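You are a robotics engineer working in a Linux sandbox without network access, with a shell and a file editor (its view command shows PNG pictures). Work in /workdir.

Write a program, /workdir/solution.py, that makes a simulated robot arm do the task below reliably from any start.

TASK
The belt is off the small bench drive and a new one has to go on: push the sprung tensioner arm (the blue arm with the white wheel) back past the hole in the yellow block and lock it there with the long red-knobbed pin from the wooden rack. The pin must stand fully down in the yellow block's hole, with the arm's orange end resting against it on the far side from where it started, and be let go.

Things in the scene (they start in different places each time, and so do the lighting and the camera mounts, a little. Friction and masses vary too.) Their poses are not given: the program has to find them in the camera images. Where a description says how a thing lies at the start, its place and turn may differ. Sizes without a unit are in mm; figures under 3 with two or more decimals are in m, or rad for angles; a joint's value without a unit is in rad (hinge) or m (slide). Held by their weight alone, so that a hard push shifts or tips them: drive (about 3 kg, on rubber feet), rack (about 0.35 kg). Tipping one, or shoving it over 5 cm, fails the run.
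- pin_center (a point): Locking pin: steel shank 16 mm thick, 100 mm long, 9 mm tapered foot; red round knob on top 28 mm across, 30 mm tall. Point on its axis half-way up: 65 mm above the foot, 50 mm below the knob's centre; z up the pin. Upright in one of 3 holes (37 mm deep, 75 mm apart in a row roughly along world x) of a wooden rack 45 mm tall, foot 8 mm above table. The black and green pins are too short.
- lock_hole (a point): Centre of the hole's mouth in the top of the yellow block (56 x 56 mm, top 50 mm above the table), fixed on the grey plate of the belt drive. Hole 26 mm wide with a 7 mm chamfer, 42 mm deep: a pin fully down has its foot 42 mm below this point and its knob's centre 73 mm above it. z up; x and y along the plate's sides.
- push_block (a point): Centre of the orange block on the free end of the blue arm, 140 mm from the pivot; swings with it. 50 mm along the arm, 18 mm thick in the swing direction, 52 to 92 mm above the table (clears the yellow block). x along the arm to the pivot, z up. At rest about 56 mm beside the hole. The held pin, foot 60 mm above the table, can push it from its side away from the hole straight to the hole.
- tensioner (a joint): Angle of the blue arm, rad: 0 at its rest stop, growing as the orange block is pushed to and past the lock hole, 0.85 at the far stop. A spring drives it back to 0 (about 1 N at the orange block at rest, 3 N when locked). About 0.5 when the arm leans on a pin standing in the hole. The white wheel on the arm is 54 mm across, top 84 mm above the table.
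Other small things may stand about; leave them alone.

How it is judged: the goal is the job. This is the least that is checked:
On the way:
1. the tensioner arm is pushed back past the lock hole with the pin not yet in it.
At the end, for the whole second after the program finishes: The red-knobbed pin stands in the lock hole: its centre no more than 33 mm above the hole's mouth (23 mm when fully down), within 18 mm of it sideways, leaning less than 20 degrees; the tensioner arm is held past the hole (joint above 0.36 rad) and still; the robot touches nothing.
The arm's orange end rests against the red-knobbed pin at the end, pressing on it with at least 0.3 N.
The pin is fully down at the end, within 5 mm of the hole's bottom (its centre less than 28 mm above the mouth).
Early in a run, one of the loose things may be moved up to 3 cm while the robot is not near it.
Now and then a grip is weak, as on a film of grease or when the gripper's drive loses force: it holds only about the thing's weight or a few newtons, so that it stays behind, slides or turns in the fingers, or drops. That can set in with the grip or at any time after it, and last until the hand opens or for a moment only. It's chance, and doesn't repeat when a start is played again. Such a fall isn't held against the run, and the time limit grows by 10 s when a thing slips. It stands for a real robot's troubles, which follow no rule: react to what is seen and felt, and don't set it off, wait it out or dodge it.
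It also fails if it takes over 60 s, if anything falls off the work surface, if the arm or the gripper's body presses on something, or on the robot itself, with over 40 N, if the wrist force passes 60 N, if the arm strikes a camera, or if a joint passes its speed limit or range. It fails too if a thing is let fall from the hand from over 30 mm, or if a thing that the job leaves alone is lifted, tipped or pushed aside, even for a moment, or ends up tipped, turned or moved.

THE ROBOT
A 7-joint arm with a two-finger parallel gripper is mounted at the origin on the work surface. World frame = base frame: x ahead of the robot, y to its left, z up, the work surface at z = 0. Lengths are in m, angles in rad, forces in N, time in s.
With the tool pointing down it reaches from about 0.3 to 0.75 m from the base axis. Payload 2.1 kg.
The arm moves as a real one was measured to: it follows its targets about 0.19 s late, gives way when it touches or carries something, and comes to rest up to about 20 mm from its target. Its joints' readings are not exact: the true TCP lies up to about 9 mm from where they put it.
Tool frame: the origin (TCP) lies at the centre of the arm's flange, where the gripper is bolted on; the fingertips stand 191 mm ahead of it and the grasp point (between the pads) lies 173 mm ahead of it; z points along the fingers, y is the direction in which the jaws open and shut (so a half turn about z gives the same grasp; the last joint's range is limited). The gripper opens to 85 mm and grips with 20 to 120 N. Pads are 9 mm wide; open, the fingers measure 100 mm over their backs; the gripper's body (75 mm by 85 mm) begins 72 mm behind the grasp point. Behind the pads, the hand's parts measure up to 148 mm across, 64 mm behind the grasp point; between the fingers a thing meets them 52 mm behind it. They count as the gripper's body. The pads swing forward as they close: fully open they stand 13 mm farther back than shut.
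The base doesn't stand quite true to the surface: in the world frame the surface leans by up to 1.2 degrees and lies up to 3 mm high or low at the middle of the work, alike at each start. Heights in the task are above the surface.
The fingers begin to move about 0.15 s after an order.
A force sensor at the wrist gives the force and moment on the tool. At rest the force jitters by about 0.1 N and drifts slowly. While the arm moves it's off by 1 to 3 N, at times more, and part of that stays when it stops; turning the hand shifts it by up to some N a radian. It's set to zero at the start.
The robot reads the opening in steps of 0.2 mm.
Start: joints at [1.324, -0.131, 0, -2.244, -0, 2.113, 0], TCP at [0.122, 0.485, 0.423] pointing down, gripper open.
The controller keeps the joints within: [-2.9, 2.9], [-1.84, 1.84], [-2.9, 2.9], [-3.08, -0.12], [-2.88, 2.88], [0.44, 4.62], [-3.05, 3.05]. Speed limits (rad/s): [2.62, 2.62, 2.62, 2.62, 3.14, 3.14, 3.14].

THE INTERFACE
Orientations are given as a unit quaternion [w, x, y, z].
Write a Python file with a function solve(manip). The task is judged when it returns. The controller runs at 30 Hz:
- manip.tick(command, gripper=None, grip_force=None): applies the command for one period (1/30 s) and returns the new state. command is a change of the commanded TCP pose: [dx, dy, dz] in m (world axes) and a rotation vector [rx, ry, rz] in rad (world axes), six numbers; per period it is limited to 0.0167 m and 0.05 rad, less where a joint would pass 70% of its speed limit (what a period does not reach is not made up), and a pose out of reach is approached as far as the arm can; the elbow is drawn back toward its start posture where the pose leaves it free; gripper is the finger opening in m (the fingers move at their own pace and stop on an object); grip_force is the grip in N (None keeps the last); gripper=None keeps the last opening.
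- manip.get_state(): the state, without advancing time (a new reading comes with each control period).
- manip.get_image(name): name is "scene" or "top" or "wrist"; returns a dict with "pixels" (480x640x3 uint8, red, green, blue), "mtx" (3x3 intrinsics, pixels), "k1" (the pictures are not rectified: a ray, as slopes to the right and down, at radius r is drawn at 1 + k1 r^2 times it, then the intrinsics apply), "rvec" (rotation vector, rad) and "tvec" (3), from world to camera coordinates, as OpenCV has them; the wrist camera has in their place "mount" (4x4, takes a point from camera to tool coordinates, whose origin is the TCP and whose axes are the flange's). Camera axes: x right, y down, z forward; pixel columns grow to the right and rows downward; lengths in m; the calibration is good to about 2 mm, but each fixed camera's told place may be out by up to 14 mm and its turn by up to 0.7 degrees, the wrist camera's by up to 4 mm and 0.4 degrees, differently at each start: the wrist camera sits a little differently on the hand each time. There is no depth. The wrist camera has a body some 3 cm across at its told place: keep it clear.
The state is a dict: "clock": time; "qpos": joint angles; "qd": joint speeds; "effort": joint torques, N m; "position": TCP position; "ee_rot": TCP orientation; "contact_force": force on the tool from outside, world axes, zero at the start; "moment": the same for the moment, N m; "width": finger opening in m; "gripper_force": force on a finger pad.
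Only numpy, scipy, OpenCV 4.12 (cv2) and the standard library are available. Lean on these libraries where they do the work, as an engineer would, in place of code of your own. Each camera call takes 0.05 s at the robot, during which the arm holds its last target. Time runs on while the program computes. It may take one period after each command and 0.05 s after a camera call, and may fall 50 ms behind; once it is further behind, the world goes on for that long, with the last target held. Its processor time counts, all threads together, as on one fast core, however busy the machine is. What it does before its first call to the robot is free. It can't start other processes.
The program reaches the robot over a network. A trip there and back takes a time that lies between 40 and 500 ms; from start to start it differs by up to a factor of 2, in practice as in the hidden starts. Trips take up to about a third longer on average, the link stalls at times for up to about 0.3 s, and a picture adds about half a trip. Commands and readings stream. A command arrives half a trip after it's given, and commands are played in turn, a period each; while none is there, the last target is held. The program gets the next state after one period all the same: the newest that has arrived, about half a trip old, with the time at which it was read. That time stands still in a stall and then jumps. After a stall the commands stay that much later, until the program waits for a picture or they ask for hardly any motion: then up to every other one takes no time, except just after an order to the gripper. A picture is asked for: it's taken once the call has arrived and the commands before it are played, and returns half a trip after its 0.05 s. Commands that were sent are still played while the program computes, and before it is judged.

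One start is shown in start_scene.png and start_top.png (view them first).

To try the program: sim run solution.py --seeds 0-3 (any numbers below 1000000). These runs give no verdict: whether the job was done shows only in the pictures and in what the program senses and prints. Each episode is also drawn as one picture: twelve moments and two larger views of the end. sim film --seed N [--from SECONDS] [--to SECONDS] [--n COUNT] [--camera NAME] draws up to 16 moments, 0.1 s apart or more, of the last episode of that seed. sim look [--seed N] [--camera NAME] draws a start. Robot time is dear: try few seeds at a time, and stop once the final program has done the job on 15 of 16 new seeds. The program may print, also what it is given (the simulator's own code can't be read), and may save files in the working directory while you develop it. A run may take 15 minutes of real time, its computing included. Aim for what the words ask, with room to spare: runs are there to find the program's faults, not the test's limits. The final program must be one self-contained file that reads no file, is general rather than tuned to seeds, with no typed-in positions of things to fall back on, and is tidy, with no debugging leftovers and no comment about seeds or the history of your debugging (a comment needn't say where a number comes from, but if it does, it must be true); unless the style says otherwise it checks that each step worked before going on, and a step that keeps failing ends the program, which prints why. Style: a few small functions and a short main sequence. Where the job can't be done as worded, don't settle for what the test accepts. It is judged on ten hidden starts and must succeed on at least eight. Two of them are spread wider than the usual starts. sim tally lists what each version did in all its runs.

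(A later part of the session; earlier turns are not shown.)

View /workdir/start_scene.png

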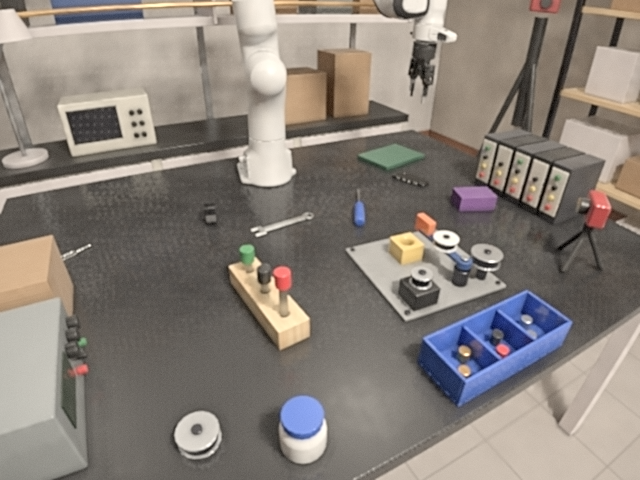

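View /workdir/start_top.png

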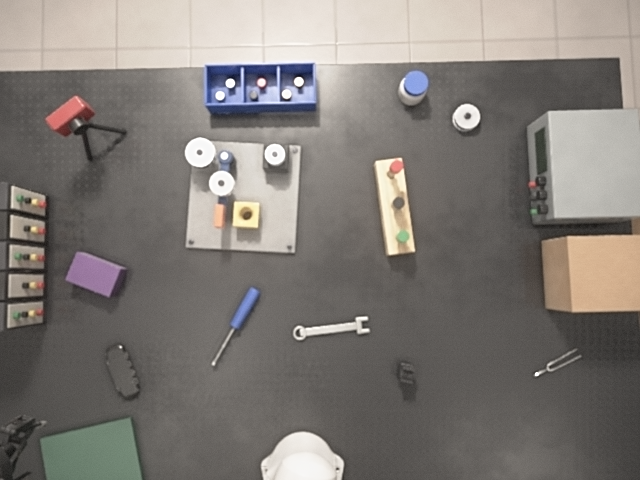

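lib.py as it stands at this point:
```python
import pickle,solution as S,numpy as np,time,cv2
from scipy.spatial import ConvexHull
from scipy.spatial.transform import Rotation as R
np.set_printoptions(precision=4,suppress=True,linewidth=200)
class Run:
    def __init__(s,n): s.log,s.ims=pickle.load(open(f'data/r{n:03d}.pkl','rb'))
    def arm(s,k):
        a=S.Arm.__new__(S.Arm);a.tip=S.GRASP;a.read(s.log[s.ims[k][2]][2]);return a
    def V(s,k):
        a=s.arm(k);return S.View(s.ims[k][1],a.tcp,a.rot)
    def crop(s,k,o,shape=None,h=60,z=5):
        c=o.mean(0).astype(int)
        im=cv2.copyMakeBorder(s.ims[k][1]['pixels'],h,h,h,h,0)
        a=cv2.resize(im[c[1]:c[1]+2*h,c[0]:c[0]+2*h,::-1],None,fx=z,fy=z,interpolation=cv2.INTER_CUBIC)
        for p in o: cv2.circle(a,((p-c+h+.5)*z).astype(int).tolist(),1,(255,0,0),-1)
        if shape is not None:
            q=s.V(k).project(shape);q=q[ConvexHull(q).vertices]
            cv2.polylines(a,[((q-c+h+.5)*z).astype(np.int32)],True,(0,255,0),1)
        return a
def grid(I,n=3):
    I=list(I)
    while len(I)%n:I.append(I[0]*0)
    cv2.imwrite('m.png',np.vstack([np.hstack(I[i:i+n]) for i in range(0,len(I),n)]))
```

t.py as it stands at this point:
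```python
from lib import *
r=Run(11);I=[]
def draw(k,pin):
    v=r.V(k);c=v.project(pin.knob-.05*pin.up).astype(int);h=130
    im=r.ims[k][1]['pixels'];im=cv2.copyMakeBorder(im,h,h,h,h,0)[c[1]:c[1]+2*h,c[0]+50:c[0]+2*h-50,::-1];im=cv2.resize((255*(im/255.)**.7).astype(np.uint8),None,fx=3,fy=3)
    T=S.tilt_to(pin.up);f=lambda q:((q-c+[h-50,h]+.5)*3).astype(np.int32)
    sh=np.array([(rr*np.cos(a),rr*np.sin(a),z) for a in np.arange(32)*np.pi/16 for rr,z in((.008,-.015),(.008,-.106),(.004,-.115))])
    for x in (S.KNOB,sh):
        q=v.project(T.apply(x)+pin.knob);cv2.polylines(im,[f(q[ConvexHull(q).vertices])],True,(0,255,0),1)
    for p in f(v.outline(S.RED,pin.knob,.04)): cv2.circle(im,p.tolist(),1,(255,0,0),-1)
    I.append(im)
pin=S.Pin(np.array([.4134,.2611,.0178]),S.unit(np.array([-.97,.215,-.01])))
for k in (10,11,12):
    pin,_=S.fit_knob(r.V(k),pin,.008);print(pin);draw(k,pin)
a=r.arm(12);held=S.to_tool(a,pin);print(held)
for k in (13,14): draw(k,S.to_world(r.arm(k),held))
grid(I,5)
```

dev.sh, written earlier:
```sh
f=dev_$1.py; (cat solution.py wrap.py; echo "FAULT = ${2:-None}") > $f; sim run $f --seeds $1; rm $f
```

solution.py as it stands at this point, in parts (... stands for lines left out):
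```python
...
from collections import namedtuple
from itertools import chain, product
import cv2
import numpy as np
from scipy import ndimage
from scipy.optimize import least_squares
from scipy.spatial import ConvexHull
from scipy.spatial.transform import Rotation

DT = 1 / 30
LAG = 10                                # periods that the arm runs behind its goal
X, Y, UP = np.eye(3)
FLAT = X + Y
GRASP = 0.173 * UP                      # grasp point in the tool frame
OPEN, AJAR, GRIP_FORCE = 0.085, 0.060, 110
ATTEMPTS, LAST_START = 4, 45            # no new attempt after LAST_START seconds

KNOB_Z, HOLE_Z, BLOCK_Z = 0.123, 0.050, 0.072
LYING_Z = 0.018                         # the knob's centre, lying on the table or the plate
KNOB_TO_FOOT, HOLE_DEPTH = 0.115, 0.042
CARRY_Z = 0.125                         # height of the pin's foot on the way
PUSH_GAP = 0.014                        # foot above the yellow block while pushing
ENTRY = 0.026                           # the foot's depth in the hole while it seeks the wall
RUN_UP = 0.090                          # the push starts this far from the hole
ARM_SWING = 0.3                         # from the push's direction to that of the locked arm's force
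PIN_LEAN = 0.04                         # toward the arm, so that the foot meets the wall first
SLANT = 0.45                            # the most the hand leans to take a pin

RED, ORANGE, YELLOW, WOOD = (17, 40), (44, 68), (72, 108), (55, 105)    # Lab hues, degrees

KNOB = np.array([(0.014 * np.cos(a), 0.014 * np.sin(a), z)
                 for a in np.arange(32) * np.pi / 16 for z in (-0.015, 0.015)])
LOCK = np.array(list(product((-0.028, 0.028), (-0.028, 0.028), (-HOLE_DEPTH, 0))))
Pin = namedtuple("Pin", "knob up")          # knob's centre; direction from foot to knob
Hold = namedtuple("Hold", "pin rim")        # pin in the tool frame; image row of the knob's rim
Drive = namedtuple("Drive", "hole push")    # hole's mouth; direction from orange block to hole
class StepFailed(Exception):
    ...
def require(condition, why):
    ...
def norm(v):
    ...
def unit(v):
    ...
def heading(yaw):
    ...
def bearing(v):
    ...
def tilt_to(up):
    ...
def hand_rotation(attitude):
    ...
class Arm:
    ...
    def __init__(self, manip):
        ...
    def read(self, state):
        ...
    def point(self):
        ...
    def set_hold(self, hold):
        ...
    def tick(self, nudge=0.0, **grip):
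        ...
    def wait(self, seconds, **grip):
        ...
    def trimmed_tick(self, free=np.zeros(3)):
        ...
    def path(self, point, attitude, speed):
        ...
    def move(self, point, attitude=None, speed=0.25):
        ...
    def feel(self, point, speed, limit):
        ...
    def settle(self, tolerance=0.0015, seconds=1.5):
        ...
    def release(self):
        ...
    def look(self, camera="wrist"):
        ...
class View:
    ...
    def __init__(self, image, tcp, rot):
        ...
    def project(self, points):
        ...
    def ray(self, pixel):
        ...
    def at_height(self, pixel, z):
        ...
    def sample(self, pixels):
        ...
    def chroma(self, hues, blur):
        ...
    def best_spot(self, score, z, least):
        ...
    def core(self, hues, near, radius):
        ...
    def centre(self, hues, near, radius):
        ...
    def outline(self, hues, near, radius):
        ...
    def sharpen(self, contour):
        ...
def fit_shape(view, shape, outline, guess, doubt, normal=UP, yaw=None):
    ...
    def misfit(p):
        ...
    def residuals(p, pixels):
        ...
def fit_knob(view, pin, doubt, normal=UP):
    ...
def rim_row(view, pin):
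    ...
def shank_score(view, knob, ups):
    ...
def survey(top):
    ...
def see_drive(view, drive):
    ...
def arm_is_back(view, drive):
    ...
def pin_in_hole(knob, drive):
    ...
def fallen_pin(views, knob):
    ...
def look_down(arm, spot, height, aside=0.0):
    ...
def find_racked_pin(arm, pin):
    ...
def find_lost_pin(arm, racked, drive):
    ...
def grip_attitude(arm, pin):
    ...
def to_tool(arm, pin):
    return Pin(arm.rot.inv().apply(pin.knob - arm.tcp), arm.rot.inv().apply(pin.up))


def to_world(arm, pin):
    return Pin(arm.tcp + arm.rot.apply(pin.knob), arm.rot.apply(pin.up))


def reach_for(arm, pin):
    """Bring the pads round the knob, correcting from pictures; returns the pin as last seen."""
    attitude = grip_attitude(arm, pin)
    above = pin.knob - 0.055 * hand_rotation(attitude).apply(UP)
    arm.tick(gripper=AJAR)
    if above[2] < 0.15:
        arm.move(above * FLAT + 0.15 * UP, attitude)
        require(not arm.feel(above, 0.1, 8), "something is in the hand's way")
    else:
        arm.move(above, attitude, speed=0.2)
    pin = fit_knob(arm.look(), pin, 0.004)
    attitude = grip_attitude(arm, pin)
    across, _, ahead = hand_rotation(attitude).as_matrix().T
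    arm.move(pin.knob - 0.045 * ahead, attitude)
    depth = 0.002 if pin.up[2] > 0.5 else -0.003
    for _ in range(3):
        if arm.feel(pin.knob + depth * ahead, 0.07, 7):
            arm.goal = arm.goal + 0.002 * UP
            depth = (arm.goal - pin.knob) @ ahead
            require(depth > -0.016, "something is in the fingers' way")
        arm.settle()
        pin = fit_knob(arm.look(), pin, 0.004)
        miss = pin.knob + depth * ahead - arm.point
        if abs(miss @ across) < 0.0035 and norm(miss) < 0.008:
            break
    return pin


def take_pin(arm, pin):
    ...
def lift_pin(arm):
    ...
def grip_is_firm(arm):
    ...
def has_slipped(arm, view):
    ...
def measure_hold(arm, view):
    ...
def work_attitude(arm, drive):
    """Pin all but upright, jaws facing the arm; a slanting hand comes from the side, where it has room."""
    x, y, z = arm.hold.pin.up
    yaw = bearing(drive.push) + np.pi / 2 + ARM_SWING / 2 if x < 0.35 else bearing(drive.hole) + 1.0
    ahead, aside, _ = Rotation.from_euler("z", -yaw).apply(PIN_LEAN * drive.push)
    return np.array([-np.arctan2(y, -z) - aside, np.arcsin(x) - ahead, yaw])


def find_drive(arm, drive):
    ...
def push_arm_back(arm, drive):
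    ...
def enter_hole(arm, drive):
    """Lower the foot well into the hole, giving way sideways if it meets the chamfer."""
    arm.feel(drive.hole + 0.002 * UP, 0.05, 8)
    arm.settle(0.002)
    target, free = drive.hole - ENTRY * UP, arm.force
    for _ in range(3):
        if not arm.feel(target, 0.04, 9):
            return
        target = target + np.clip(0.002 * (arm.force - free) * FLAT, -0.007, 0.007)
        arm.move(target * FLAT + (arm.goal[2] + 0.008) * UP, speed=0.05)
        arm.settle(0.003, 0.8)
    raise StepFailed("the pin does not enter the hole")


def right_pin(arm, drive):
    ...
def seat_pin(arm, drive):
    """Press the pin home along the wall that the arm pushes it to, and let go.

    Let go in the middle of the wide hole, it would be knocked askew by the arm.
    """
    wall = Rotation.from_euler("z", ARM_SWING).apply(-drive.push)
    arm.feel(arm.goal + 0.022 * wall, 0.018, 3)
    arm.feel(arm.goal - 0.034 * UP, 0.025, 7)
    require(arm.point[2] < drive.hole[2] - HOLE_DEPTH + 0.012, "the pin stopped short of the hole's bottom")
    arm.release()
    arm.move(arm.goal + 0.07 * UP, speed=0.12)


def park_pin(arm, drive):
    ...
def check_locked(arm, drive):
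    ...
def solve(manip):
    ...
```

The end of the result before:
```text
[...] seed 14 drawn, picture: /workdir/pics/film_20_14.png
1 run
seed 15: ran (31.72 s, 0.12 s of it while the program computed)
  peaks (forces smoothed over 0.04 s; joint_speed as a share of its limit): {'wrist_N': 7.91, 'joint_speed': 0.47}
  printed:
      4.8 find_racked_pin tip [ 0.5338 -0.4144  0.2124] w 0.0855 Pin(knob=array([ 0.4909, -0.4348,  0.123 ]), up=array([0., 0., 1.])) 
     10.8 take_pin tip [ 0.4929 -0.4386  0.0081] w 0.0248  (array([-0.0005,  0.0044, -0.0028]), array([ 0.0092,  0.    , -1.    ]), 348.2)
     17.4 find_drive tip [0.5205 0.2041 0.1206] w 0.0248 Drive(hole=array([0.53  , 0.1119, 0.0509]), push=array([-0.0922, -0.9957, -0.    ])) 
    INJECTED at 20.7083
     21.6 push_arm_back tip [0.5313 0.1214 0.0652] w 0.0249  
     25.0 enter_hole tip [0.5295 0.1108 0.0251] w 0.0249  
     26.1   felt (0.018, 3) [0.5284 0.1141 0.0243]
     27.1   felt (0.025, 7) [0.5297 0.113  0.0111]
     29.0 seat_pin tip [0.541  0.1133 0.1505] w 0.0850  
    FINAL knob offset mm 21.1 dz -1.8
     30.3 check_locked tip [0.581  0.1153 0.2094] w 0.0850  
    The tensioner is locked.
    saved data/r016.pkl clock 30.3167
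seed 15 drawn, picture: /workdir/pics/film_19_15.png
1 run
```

```bash
cd /workdir; cat > t.py <<'E'
from lib import *
I=[]
r=Run(17);I+=[r.ims[k][1]['pixels'][60:420,140:500,::-1] for k in (7,8,11,14)]
r=Run(16);I+=[r.ims[k][1]['pixels'][60:420,140:500,::-1] for k in (4,-3,-2,-1)]
for c,k,s in r.log[r.ims[-2][2]+90:r.ims[-1][2]-40:6]:
    a=S.Arm.__new__(S.Arm);a.tip=np.array([0,0,.287]);a.read(s);print(round(s['clock'],2),a.point,a.rot.apply(S.UP),s['contact_force'].round(1),s['moment'].round(2),round(s['width'],4))
r=Run(18);I+=[r.ims[k][1]['pixels'][60:420,140:500,::-1] for k in (4,5,6,7)]
for c,k,s in r.log[r.ims[4][2]:r.ims[5][2]:4]: print(round(s['clock'],2),s['position'],s['contact_force'].round(1),round(s['width'],4),round(s['gripper_force'],1))
grid(I,4)
E
python3 t.py
```

View /workdir/m.png

```text
24.57 [0.5305 0.1156 0.0364] [ 0.0111  0.0381 -0.9992] [0.5 0.9 0.5] [ 0.88  0.33 -0.05] 0.0249
24.76 [0.5307 0.1155 0.0282] [ 0.0111  0.038  -0.9992] [ 0.4  0.9 -0.3] [ 0.93  0.33 -0.06] 0.0249
24.97 [0.5308 0.1154 0.0235] [ 0.0095  0.0376 -0.9992] [0.2 0.5 0. ] [ 0.95  0.37 -0.06] 0.0249
25.16 [0.5308 0.1154 0.0231] [ 0.0094  0.0376 -0.9992] [ 0.2  0.7 -0.1] [ 0.92  0.38 -0.06] 0.0249
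25.37 [0.5308 0.1154 0.0231] [ 0.0095  0.0376 -0.9992] [-0.1  0.6  0.1] [ 0.9   0.4  -0.07] 0.0249
25.56 [0.5308 0.1156 0.0232] [ 0.0096  0.0376 -0.9992] [0.1 0.3 0.2] [ 0.81  0.42 -0.06] 0.0249
25.77 [0.5306 0.1171 0.0231] [ 0.0095  0.038  -0.9992] [-0.1 -0.8 -0.3] [ 0.35  0.49 -0.04] 0.0249
25.96 [0.5298 0.1186 0.0227] [ 0.0085  0.0382 -0.9992] [-0.3 -2.3 -0. ] [-0.22  0.52 -0.03] 0.0249
26.17 [0.5296 0.1189 0.0227] [ 0.0083  0.0383 -0.9992] [-0.1 -3.5 -0.3] [-0.67  0.5  -0.03] 0.0249
26.37 [0.5296 0.1187 0.0226] [ 0.0082  0.0383 -0.9992] [-0.5 -1.5 -0.2] [ 0.11  0.62 -0.03] 0.0249
26.57 [0.53   0.1179 0.0223] [ 0.0085  0.0385 -0.9992] [-0.6 -0.4  0.5] [ 0.58  0.63 -0.05] 0.0249
26.77 [0.5304 0.1179 0.0202] [ 0.0085  0.0382 -0.9992] [-0.6 -0.5  0.6] [ 0.51  0.73 -0.02] 0.0249
26.97 [0.5307 0.1177 0.0146] [ 0.008   0.0376 -0.9993] [-0.7 -0.1  0.7] [ 0.52  0.72 -0.04] 0.0249
27.17 [0.5318 0.1177 0.0095] [ 0.0102  0.0377 -0.9992] [-2.2 -1.4  5.3] [0.31 1.16 0.01] 0.0249
27.35 [0.532  0.1176 0.0094] [ 0.0109  0.0377 -0.9992] [-2.6 -1.5  7.4] [0.28 1.36 0.01] 0.0249
27.57 [0.533  0.1179 0.0093] [ 0.0134  0.0381 -0.9992] [ 1.   0.2 -1.5] [ 0.52  0.02 -0.07] 0.0322
27.69 [0.5347 0.1182 0.009 ] [ 0.0174  0.0392 -0.9991] [ 0.9 -0.6 -0.6] [ 0.31  0.05 -0.06] 0.0432
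27.97 [0.5359 0.1169 0.009 ] [ 0.0198  0.0394 -0.999 ] [ 0.8 -2.3  0.7] [ 0.04  0.02 -0.08] 0.0681
28.16 [0.5363 0.116  0.009 ] [ 0.0203  0.0395 -0.999 ] [ 1.  -2.1  0.4] [ 0.03  0.03 -0.06] 0.0821
28.37 [0.5363 0.1159 0.009 ] [ 0.0204  0.0395 -0.999 ] [ 1.2 -1.7  0.2] [ 0.09  0.03 -0.06] 0.085
28.57 [0.5364 0.1159 0.009 ] [ 0.0205  0.0395 -0.999 ] [ 1.  -1.7  0.1] [ 0.09  0.05 -0.07] 0.085
10.88 [ 0.5746 -0.3309  0.2935] [-0.5  0.7  1.2] 0.0249 108.3
11.01 [ 0.5746 -0.331   0.2935] [-0.3  0.8  1.3] 0.0249 108.3
11.14 [ 0.5746 -0.331   0.2935] [-0.5  0.7  1.3] 0.0249 108.3
11.27 [ 0.5747 -0.3309  0.2935] [-0.5  0.9  0.1] 0.0249 108.4
11.42 [ 0.575 -0.331  0.294] [-1.4  1.7 -2.3] 0.0249 108.3
11.55 [ 0.5755 -0.331   0.2968] [-1.5  0.9 -2.8] 0.0213 100.2
11.68 [ 0.5756 -0.3312  0.3039] [-1.3  1.5 -2.2] 0.0213 99.7
11.81 [ 0.5751 -0.3313  0.3143] [-0.7  1.2 -2. ] 0.0213 99.7
11.95 [ 0.5743 -0.3311  0.3245] [-0.6  1.2 -1.4] 0.0213 100.3
12.08 [ 0.5743 -0.331   0.3296] [-0.5  0.5 -1.3] 0.0213 100.4
12.22 [ 0.5744 -0.3308  0.3302] [-0.4  0.7 -1.8] 0.0213 100.4
12.33 [ 0.5744 -0.3307  0.3302] [-0.2  0.7 -1.9] 0.0213 100.4
12.48 [ 0.5751 -0.3309  0.3337] [-0.7  0.5 -3.4] 0.0213 100.6
12.61 [ 0.5762 -0.3314  0.3466] [-0.5  0.8 -2.3] 0.0213 100.6
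12.73 [ 0.5769 -0.3317  0.3669] [ 0.8  1.9 -2.7] 0.0213 100.6
12.88 [ 0.5763 -0.3315  0.3919] [ 0.8  1.4 -1.2] 0.0213 100.7
13.01 [ 0.5754 -0.3302  0.403 ] [-0.8  0.9 -1.3] 0.0213 100.7
13.15 [ 0.5771 -0.3234  0.4044] [ 0.3  0.2 -0.9] 0.0213 100.7
13.28 [ 0.578  -0.3052  0.4009] [-0.5 -1.6 -1.6] 0.0213 100.8
13.42 [ 0.5775 -0.2718  0.3994] [-0.7 -1.8 -2.4] 0.0213 100.8
13.54 [ 0.5757 -0.2309  0.401 ] [ 0.5 -0.  -2.1] 0.0213 100.8
13.68 [ 0.5706 -0.1827  0.4034] [-0.2 -0.  -1.4] 0.0213 100.9
13.82 [ 0.5637 -0.1396  0.4046] [ 0.3  0.4 -2.4] 0.0213 100.9
13.94 [ 0.5568 -0.1008  0.4047] [ 0.2  0.7 -1.4] 0.0213 100.9
14.08 [ 0.5494 -0.0573  0.4044] [ 0.7  1.  -2.3] 0.0213 100.9
14.21 [ 0.5432 -0.0187  0.4042] [ 0.6  1.1 -3.1] 0.0213 100.9
14.35 [0.5365 0.0206 0.4042] [-0.5  1.9 -2.1] 0.0213 100.9
14.47 [0.532  0.0432 0.4044] [-1.6  1.9 -1.6] 0.0213 100.9
14.62 [0.5289 0.0558 0.4044] [-0.4  1.3 -2. ] 0.0213 100.9
```

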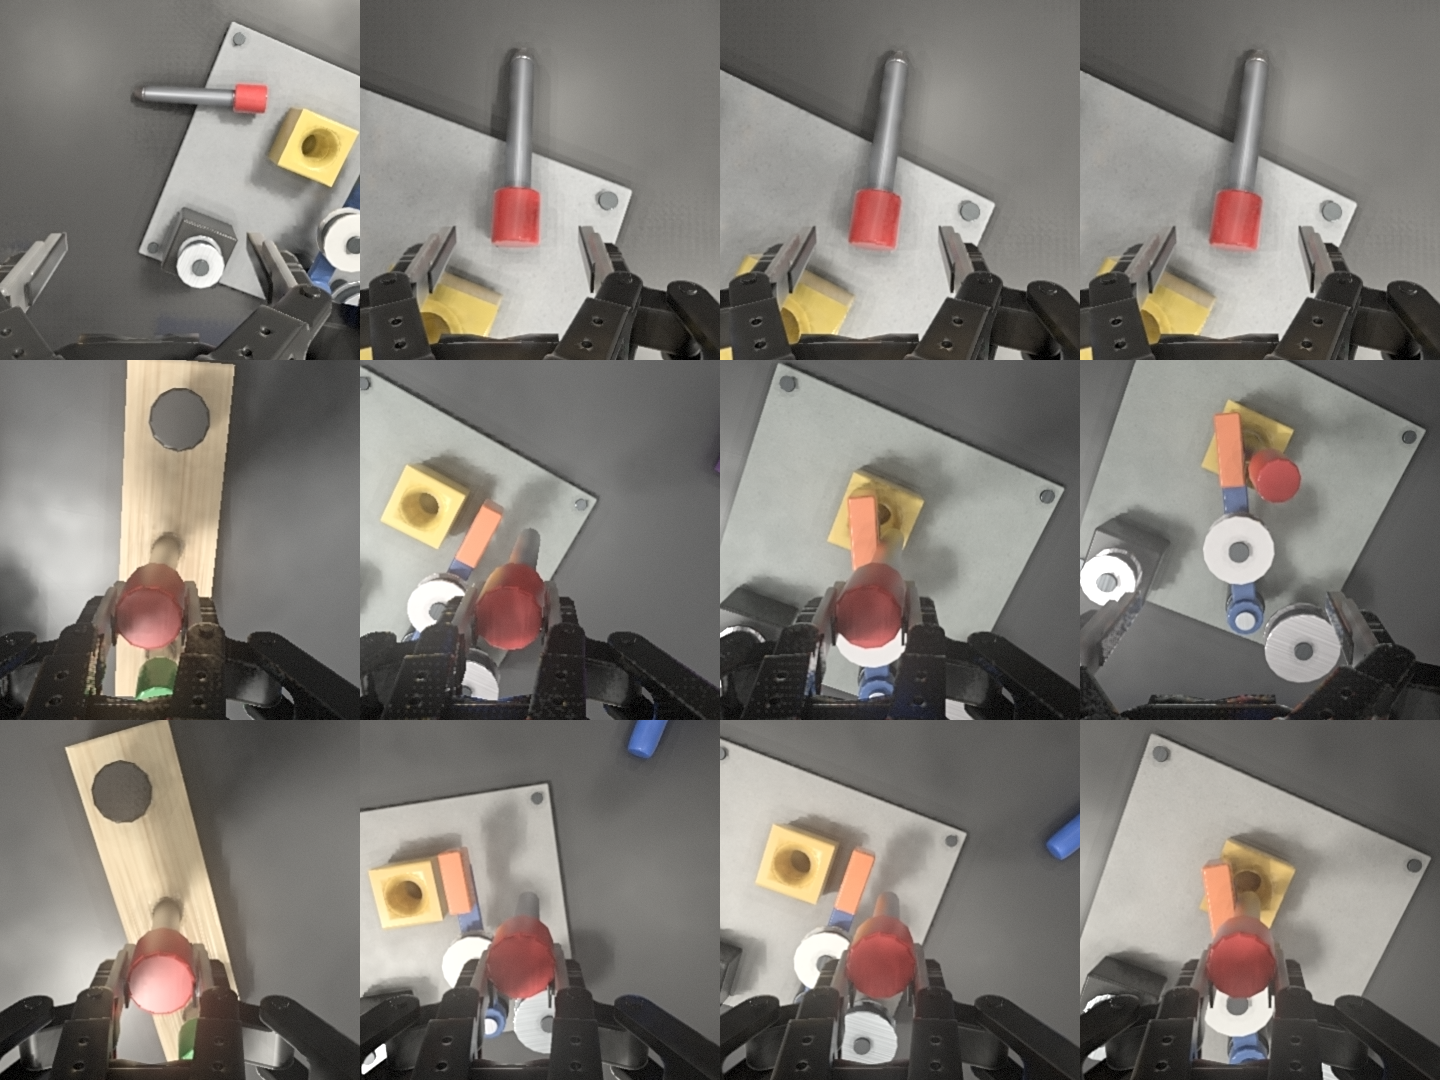

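```bash
cd /workdir; python3 - <<'E'
s=open('solution.py').read()
def rep(a,b):
    global s
    assert a in s,a
    s=s.replace(a,b)
rep("PIN_LEAN = 0.04                         # toward the arm, so that the foot meets the wall first\n","")
rep('''    ahead, aside, _ = Rotation.from_euler("z", -yaw).apply(PIN_LEAN * drive.push)
    return np.array([-np.arctan2(y, -z) - aside, np.arcsin(x) - ahead, yaw])''','''    return np.array([-np.arctan2(y, -z), np.arcsin(x), yaw])''')
rep("Pin all but upright","Pin upright")
rep("arm.feel(arm.goal - 0.034 * UP, 0.025, 7)","arm.feel(arm.goal + 0.002 * wall - 0.034 * UP, 0.025, 7)")
a=s.index('def reach_for');b=s.index('    for _ in range(3):\n        if arm.feel(pin.knob')
s=s[:a]+'''def reach_for(arm, pin):
    """Bring the pads round the knob from above, correcting from pictures; returns the pin as last seen."""
    arm.tick(gripper=AJAR if pin.up[2] > 0.5 else NARROW)
    above = pin.knob + 0.055 * UP
    arm.move(above * FLAT + max(above[2], 0.15) * UP, grip_attitude(arm, pin), speed=0.2)
    require(above[2] > 0.15 or not arm.feel(above, 0.1, 8), "something is in the hand's way")
    pin = fit_knob(arm.look(), pin, 0.004)
    arm.move(pin.knob + 0.048 * UP, grip_attitude(arm, pin))
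    across, _, ahead = hand_rotation(arm.attitude).as_matrix().T
    depth = 0.002 if pin.up[2] > 0.5 else -0.002
'''+s[b:]
rep("OPEN, AJAR, GRIP_FORCE = 0.085, 0.060, 110","OPEN, AJAR, NARROW = 0.085, 0.060, 0.046\nGRIP_FORCE = 110")
open('solution.py','w').write(s)
E
bash dev.sh 10 "('find_drive',25,0.05,14)" > o1 & bash dev.sh 16 "('find_drive',10,0.05,14)" > o2 & bash dev.sh 17 "('push_arm_back',85,0.034,6)" > o3; wait; cat o1 o2 o3
```

```text
seed 10: ran (59.73 s, 0.42 s of it while the program computed)
  peaks (forces smoothed over 0.04 s; joint_speed as a share of its limit): {'wrist_N': 12.54, 'joint_speed': 0.43}
  printed:
      5.1 find_racked_pin tip [ 0.5571 -0.3203  0.2131] w 0.0855 Pin(knob=array([ 0.5156, -0.3349,  0.123 ]), up=array([0., 0., 1.])) 
     11.6 take_pin tip [ 0.5179 -0.3348  0.0038] w 0.0243  (array([ 0.0004,  0.0036, -0.0021]), array([ 0.0023, -0.    , -1.    ]), 349.6)
    INJECTED at 14.1667
    Attempt 1 failed at 15.3 s: the pin has left the fingers.
     20.1 find_lost_pin tip [ 0.6036 -0.0505  0.239 ] w 0.0850 Pin(knob=array([0.5394, 0.0131, 0.018 ]), up=array([-0.1736,  0.9848,  0.    ])) 
     25.4   felt (0.07, 7) [0.5379 0.0217 0.0313]
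     29.6 take_pin tip [ 0.5605 -0.0912  0.02  ] w 0.0231  (array([-0.0015,  0.003 ,  0.0166]), array([ 0.8986,  0.    , -0.4387]), 316.9)
     35.0 measure_hold tip [ 0.5653 -0.025   0.1193] w 0.0231  (array([-0.0017,  0.0019,  0.0117]), array([ 0.7774,  0.0636, -0.6257]), 321.0)
    Attempt 2 failed at 35.0 s: the orange block is not at rest beside the hole.
     36.9 measure_hold tip [0.593  0.012  0.1171] w 0.0231  (array([-0.0019,  0.0022,  0.0122]), array([ 0.777 ,  0.0719, -0.6253]), 321.5)
     38.0 measure_hold tip [ 0.5958 -0.0152  0.1165] w 0.0231  (array([-0.0016,  0.0021,  0.0111]), array([ 0.7772,  0.0691, -0.6255]), 321.4)
     38.0 find_drive tip [ 0.5958 -0.0152  0.1165] w 0.0231 Drive(hole=array([0.5777, 0.0814, 0.0524]), push=array([ 0.0544, -0.9985, -0.    ])) 
     43.4 enter_hole tip [0.5768 0.0815 0.0361] w 0.0231  
     45.2   felt (0.018, 3) [0.5781 0.0885 0.025 ]
     46.6   felt (0.025, 7) [0.5777 0.087  0.0159]
     48.4 seat_pin tip [0.5671 0.0843 0.168 ] w 0.0850  
     48.4 park_pin tip [0.5671 0.0843 0.168 ] w 0.0850 Drive(hole=array([0.5777, 0.0814, 0.0524]), push=array([ 0.0544, -0.9985, -0.    ])) 
     53.3 find_lost_pin tip [0.6947 0.1198 0.2342] w 0.0850 Pin(knob=array([0.605 , 0.0932, 0.1202]), up=array([0.2739, 0.1185, 0.9544])) 
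    Traceback (most recent call last):
      File "/workdir/dev_10.py", line 623, in solve
        try: _solve(M())
             ~~~~~~^^^^^
      File "/workdir/dev_10.py", line 590, in solve
        view = take_pin(arm, pin)
      File "/workdir/dev_10.py", line 639, in g
        r = f(arm, *a)
      File "/workdir/dev_10.py", line 452, in take_pin
        arm.wait(0.8, gripper=0.0, grip_force=GRIP_FORCE)
        ~~~~~~~~^^^^^^^^^^^^^^^^^^^^^^^^^^^^^^^^^^^^^^^^^
      File "/workdir/dev_10.py", line 122, in wait
        self.tick(**grip)
        ~~~~~~~~~^^^^^^^^
      File "/workdir/dev_10.py", line 114, in tick
        self.read(self.manip.tick(np.r_[shift, turn], **grip))
                  ~~~~~~~~~~~~~~~^^^^^^^^^^^^^^^^^^^^^^^^^^^^
      File "/workdir/dev_10.py", line 615, in tick
        if log and log[-1][2]['clock'] > (58.3 if FAULT else 68): raise RuntimeError('dev timeout')
                                                                  ^^^^^^^^^^^^^^^^^^^^^^^^^^^^^^^^^
    RuntimeError: dev timeout
    
    saved data/r021.pkl clock 58.3083
seed 10 drawn, picture: /workdir/pics/film_21_10.png
1 run
seed 16: ran (46.97 s, 0.63 s of it while the program computed)
  peaks (forces smoothed over 0.04 s; joint_speed as a share of its limit): {'wrist_N': 17.59, 'joint_speed': 0.7}
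  printed:
      3.8 find_racked_pin tip [ 0.5162 -0.2015  0.2184] w 0.0855 Pin(knob=array([ 0.4913, -0.2008,  0.123 ]), up=array([0., 0., 1.])) 
      8.5 take_pin tip [ 0.4904 -0.201   0.009 ] w 0.0240  (array([-0.0007,  0.0018, -0.0036]), array([-0.0037, -0.    , -1.    ]), 349.2)
    INJECTED at 10.5417
    Attempt 1 failed at 11.7 s: the pin has left the fingers.
     16.9 find_lost_pin tip [ 0.4532 -0.1512  0.2412] w 0.0850 Pin(knob=array([ 0.39  , -0.1247,  0.018 ]), up=array([-0.9727,  0.1715,  0.1564])) 
     27.1 take_pin tip [ 0.4992 -0.1156 -0.0021] w 0.0236  (array([0.0027, 0.0005, 0.0038]), array([ 0.8155,  0.    , -0.5787]), 339.7)
     35.1 measure_hold tip [0.4829 0.0963 0.0923] w 0.0236  (array([0.0037, 0.0007, 0.0039]), array([ 0.8318,  0.1795, -0.5253]), 340.0)
     36.7 measure_hold tip [0.5035 0.0774 0.0851] w 0.0236  (array([0.0039, 0.0007, 0.006 ]), array([ 0.8625,  0.185 , -0.4711]), 339.3)
     36.7 find_drive tip [0.5035 0.0774 0.0851] w 0.0236 Drive(hole=array([0.4524, 0.1928, 0.0555]), push=array([ 0.2217, -0.9751, -0.    ])) 
     39.0   felt (0.08, 8) [0.4331 0.2812 0.0537]
    Attempt 2 failed at 39.0 s: the pin met something beside the orange block.
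     42.5 measure_hold tip [0.4973 0.078  0.1262] w 0.0225  (array([0.0035, 0.0017, 0.0013]), array([ 0.8406,  0.2339, -0.4887]), 343.3)
    Attempt 3 failed at 42.5 s: the orange block is not at rest beside the hole.
     44.0 measure_hold tip [0.5032 0.0651 0.1241] w 0.0225  (array([-0.0002,  0.0019, -0.0003]), array([ 0.9261,  0.1201, -0.3578]), 343.2)
     45.5 measure_hold tip [0.5011 0.0143 0.1198] w 0.0225  (array([-0.0009,  0.002 , -0.0009]), array([ 0.9678, -0.0346, -0.2493]), 343.0)
    Attempt 4 failed at 45.5 s: the orange block is not at rest beside the hole.
    Giving up: no attempts or time left.
    saved data/r020.pkl clock 45.5
seed 16 drawn, picture: /workdir/pics/film_22_16.png
1 run
seed 17: ran (44.69 s, 0.64 s of it while the program computed)
  peaks (forces smoothed over 0.04 s; joint_speed as a share of its limit): {'wrist_N': 11.84, 'joint_speed': 0.71}
  printed:
      4.0 find_racked_pin tip [ 0.4076 -0.3155  0.2213] w 0.0855 Pin(knob=array([ 0.3822, -0.3419,  0.123 ]), up=array([0., 0., 1.])) 
      9.7 take_pin tip [ 0.3826 -0.3394  0.0065] w 0.0251  (array([-0.001 ,  0.0016, -0.0044]), array([ 0.0017, -0.    , -1.    ]), 349.8)
     16.1 find_drive tip [0.5442 0.1468 0.1163] w 0.0251 Drive(hole=array([0.5577, 0.0566, 0.0503]), push=array([ 0.1876, -0.9822, -0.    ])) 
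    INJECTED at 18.9167
    Attempt 1 failed at 19.7 s: the pin has left the fingers.
     25.0 find_lost_pin tip [0.6323 0.304  0.2432] w 0.0850 Pin(knob=array([0.6287, 0.2337, 0.018 ]), up=array([ 0.4561, -0.8761,  0.1564])) 
     33.8 take_pin tip [0.57   0.3408 0.003 ] w 0.0228  (array([0.0009, 0.0024, 0.0063]), array([ 0.82  ,  0.    , -0.5723]), 331.5)
     40.1 measure_hold tip [ 0.5638 -0.0593  0.1068] w 0.0228  (array([0.0013, 0.0014, 0.0081]), array([ 0.8788, -0.0416, -0.4754]), 329.3)
    Attempt 2 failed at 40.1 s: the orange block is not at rest beside the hole.
     42.0 measure_hold tip [ 0.5571 -0.0694  0.1064] w 0.0228  (array([0.0016, 0.0014, 0.0093]), array([ 0.882 , -0.0388, -0.4696]), 329.1)
    Attempt 3 failed at 42.0 s: the orange block is not at rest beside the hole.
     43.2 measure_hold tip [ 0.557  -0.0718  0.1076] w 0.0228  (array([0.0017, 0.0015, 0.0096]), array([ 0.882 , -0.0388, -0.4696]), 329.1)
    Attempt 4 failed at 43.2 s: the orange block is not at rest beside the hole.
    Giving up: no attempts or time left.
    saved data/r019.pkl clock 43.1667
seed 17 drawn, picture: /workdir/pics/film_23_17.png
1 run
```

```bash
cd /workdir; cat > t.py <<'E'
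from lib import *
I=[]
for n,ks in ((21,(9,10,11,12)),(20,(8,9,10,11)),(19,(10,11,12,13))):
    r=Run(n);print(n,[(k,round(r.log[i[2]][2]['clock'],1)) for k,i in enumerate(r.ims)])
    hs=[k for k in range(7,len(r.ims)) if .016<r.arm(k).state['width']<.03][:3];hs=[hs[0]-1]+hs
    I+=[cv2.resize(r.ims[k][1]['pixels'][...,::-1],None,fx=.75,fy=.75) for k in hs]
    for c,k,s in r.log[r.ims[hs[1]][2]:r.ims[hs[2]][2]:12]: print(round(s['clock'],2),s['position'].round(3),s['qpos'].round(2),(np.abs(s['qd'])/[2.62,2.62,2.62,2.62,3.14,3.14,3.14]).round(2))
grid(I,4)
E
python3 t.py
```

View /workdir/m.png

```text
21 [(0, 0.3), (1, 5.1), (2, 6.8), (3, 9.2), (4, 10.4), (5, 11.6), (6, 18.3), (7, 20.1), (8, 24.1), (9, 27.3), (10, 28.4), (11, 29.6), (12, 35.0), (13, 36.9), (14, 38.0), (15, 51.7), (16, 53.3), (17, 54.8), (18, 57.6)]
29.63 [0.537 0.107 0.189] [ 0.38  0.42 -0.18 -2.17 -0.62  2.44 -0.94] [0. 0. 0. 0. 0. 0. 0.]
30.08 [0.537 0.107 0.189] [ 0.38  0.42 -0.18 -2.17 -0.61  2.44 -0.94] [0.   0.   0.   0.   0.01 0.   0.  ]
30.48 [0.537 0.107 0.201] [ 0.38  0.39 -0.18 -2.18 -0.59  2.43 -0.95] [0.   0.06 0.   0.01 0.02 0.04 0.03]
30.88 [0.534 0.104 0.221] [ 0.38  0.34 -0.18 -2.19 -0.59  2.4  -0.98] [0.   0.01 0.   0.02 0.   0.   0.  ]
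31.28 [0.533 0.103 0.23 ] [ 0.38  0.32 -0.18 -2.2  -0.58  2.38 -1.  ] [0.01 0.09 0.   0.   0.03 0.07 0.04]
31.68 [0.532 0.102 0.285] [ 0.39  0.2  -0.18 -2.2  -0.55  2.28 -1.05] [0.   0.05 0.   0.   0.03 0.03 0.03]
32.08 [0.538 0.091 0.302] [ 0.36  0.18 -0.18 -2.18 -0.39  2.27 -1.16] [0.08 0.03 0.   0.04 0.2  0.   0.16]
32.48 [0.555 0.043 0.341] [ 0.26  0.14 -0.18 -2.14 -0.08  2.27 -1.4 ] [0.11 0.04 0.   0.04 0.27 0.03 0.2 ]
32.88 [ 0.562 -0.015  0.367] [ 0.13  0.11 -0.18 -2.1   0.25  2.21 -1.64] [0.12 0.01 0.   0.03 0.22 0.05 0.17]
33.27 [ 0.559 -0.06   0.374] [ 0.03  0.11 -0.18 -2.09  0.49  2.14 -1.8 ] [0.13 0.   0.01 0.01 0.23 0.08 0.16]
33.67 [ 0.543 -0.122  0.372] [-0.11  0.11 -0.19 -2.08  0.77  2.02 -2.  ] [0.13 0.02 0.01 0.   0.21 0.11 0.14]
34.08 [ 0.521 -0.174  0.346] [-0.25  0.16 -0.19 -2.1   1.02  1.88 -2.18] [0.13 0.06 0.   0.03 0.16 0.11 0.13]
34.48 [ 0.502 -0.202  0.32 ] [-0.35  0.2  -0.18 -2.12  1.14  1.79 -2.29] [0.06 0.02 0.04 0.01 0.03 0.02 0.03]
20 [(0, 0.3), (1, 3.8), (2, 5.0), (3, 7.1), (4, 8.5), (5, 14.8), (6, 16.9), (7, 22.5), (8, 26.0), (9, 27.1), (10, 35.1), (11, 36.7), (12, 42.5), (13, 44.0), (14, 45.5)]
27.15 [ 0.31  -0.108  0.176] [ 0.3   0.15 -0.46 -2.66  2.39  2.99  0.66] [0.01 0.   0.01 0.   0.   0.   0.  ]
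27.62 [ 0.31  -0.109  0.176] [ 0.31  0.15 -0.47 -2.66  2.39  2.99  0.66] [0.   0.   0.01 0.   0.05 0.   0.03]
28.02 [ 0.309 -0.118  0.189] [ 0.31  0.1  -0.47 -2.68  2.25  3.04  0.78] [0.01 0.1  0.04 0.03 0.12 0.07 0.13]
28.42 [ 0.311 -0.109  0.208] [ 0.27  0.03 -0.4  -2.7   2.19  3.09  0.87] [0.06 0.02 0.06 0.01 0.   0.   0.  ]
28.82 [ 0.311 -0.119  0.218] [ 0.22 -0.01 -0.35 -2.74  1.97  3.11  1.08] [0.03 0.13 0.01 0.11 0.59 0.08 0.59]
29.22 [ 0.318 -0.117  0.258] [ 0.1  -0.2  -0.22 -2.91  1.16  3.15  1.89] [0.33 0.17 0.32 0.14 0.39 0.02 0.41]
29.61 [ 0.313 -0.126  0.27 ] [-0.11 -0.28 -0.1  -2.96  0.9   3.05  1.99] [0.21 0.03 0.03 0.01 0.27 0.17 0.  ]
30.02 [ 0.337 -0.155  0.291] [-0.28 -0.29 -0.09 -2.85  0.55  2.76  1.92] [0.09 0.02 0.01 0.16 0.22 0.22 0.13]
30.42 [ 0.384 -0.172  0.313] [-0.31 -0.2  -0.1  -2.66  0.32  2.55  1.75] [0.   0.12 0.   0.19 0.16 0.13 0.15]
30.81 [ 0.435 -0.168  0.325] [-0.31 -0.09 -0.06 -2.49  0.15  2.43  1.57] [0.03 0.09 0.05 0.15 0.13 0.06 0.13]
31.22 [ 0.482 -0.132  0.334] [-0.26 -0.02 -0.01 -2.37 -0.02  2.39  1.41] [0.05 0.04 0.05 0.07 0.13 0.   0.13]
31.62 [ 0.506 -0.083  0.342] [-0.2   0.    0.04 -2.33 -0.17  2.4   1.25] [0.06 0.   0.04 0.   0.11 0.05 0.13]
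32.02 [ 0.518 -0.033  0.346] [-0.15  0.    0.08 -2.34 -0.3   2.51  1.07] [0.05 0.   0.02 0.05 0.09 0.13 0.15]
32.41 [0.503 0.006 0.344] [-0.1  -0.04  0.09 -2.44 -0.38  2.7   0.85] [0.04 0.07 0.   0.13 0.03 0.18 0.22]
32.82 [0.471 0.03  0.343] [-0.02 -0.11  0.04 -2.6  -0.31  2.96  0.46] [0.21 0.05 0.18 0.15 0.25 0.2  0.48]
33.22 [0.445 0.026 0.342] [ 0.53 -0.17 -0.45 -2.71  0.1   3.14 -0.24] [0.68 0.1  0.66 0.06 0.18 0.07 0.44]
33.62 [0.433 0.005 0.34 ] [ 1.09 -0.38 -1.07 -2.75  0.13  3.17 -0.72] [0.29 0.28 0.41 0.02 0.08 0.04 0.35]
34.02 [ 0.432 -0.021  0.32 ] [ 1.25 -0.69 -1.37 -2.72  0.03  2.96 -1.14] [0.09 0.27 0.2  0.11 0.04 0.27 0.32]
34.42 [ 0.46  -0.042  0.309] [ 1.36 -0.88 -1.53 -2.56  0.02  2.64 -1.45] [0.1  0.09 0.1  0.14 0.   0.17 0.14]
34.82 [ 0.472 -0.044  0.306] [ 1.41 -0.91 -1.57 -2.5   0.03  2.55 -1.54] [0.01 0.   0.   0.   0.04 0.01 0.04]
19 [(0, 0.4), (1, 4.0), (2, 5.7), (3, 8.4), (4, 9.7), (5, 14.7), (6, 16.1), (7, 22.9), (8, 25.0), (9, 28.9), (10, 32.5), (11, 33.8), (12, 40.1), (13, 42.0), (14, 43.2)]
33.8 [0.664 0.174 0.183] [ 0.08  0.78  0.17 -1.56  0.38  2.17  1.02] [0. 0. 0. 0. 0. 0. 0.]
34.19 [0.664 0.174 0.183] [ 0.08  0.78  0.18 -1.56  0.38  2.17  1.02] [0. 0. 0. 0. 0. 0. 0.]
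34.58 [0.664 0.173 0.184] [ 0.08  0.77  0.18 -1.56  0.38  2.17  1.02] [0.01 0.01 0.   0.   0.01 0.   0.  ]
34.99 [0.663 0.168 0.203] [ 0.07  0.73  0.18 -1.59  0.38  2.16  1.02] [0.   0.03 0.   0.03 0.   0.   0.  ]
35.4 [0.658 0.17  0.207] [ 0.07  0.71  0.18 -1.61  0.38  2.15  1.02] [0.   0.04 0.   0.   0.   0.04 0.  ]
35.79 [0.657 0.17  0.271] [ 0.06  0.61  0.18 -1.61  0.38  2.06  1.05] [0.01 0.11 0.   0.   0.   0.08 0.03]
36.2 [0.656 0.168 0.295] [ 0.06  0.57  0.18 -1.6   0.32  2.01  1.06] [0.   0.   0.   0.05 0.11 0.05 0.  ]
36.59 [0.667 0.174 0.323] [ 0.09  0.57  0.18 -1.52  0.14  1.96  0.96] [0.05 0.   0.02 0.06 0.15 0.   0.14]
36.99 [0.667 0.181 0.346] [ 0.13  0.53  0.16 -1.53 -0.02  2.01  0.76] [0.02 0.1  0.02 0.13 0.1  0.13 0.18]
37.39 [0.637 0.169 0.364] [ 0.14  0.37  0.13 -1.77 -0.1   2.26  0.5 ] [0.   0.18 0.03 0.29 0.02 0.25 0.23]
37.79 [0.588 0.125 0.371] [ 0.09  0.18  0.12 -2.09 -0.04  2.59  0.11] [0.08 0.18 0.   0.3  0.22 0.27 0.47]
38.19 [0.539 0.053 0.368] [ 0.02  0.03  0.12 -2.33  0.51  2.8  -0.7 ] [0.01 0.1  0.05 0.12 0.53 0.02 0.7 ]
38.59 [ 0.509 -0.033  0.353] [-0.01 -0.03 -0.01 -2.38  1.04  2.65 -1.54] [0.1  0.02 0.19 0.   0.22 0.31 0.56]
39.0 [ 0.49  -0.139  0.342] [-0.16  0.01 -0.18 -2.32  1.12  2.21 -2.01] [0.13 0.11 0.07 0.12 0.   0.26 0.19]
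39.38 [ 0.5   -0.169  0.331] [-0.23  0.1  -0.19 -2.23  1.12  2.07 -2.12] [0.01 0.03 0.02 0.03 0.   0.01 0.01]
```

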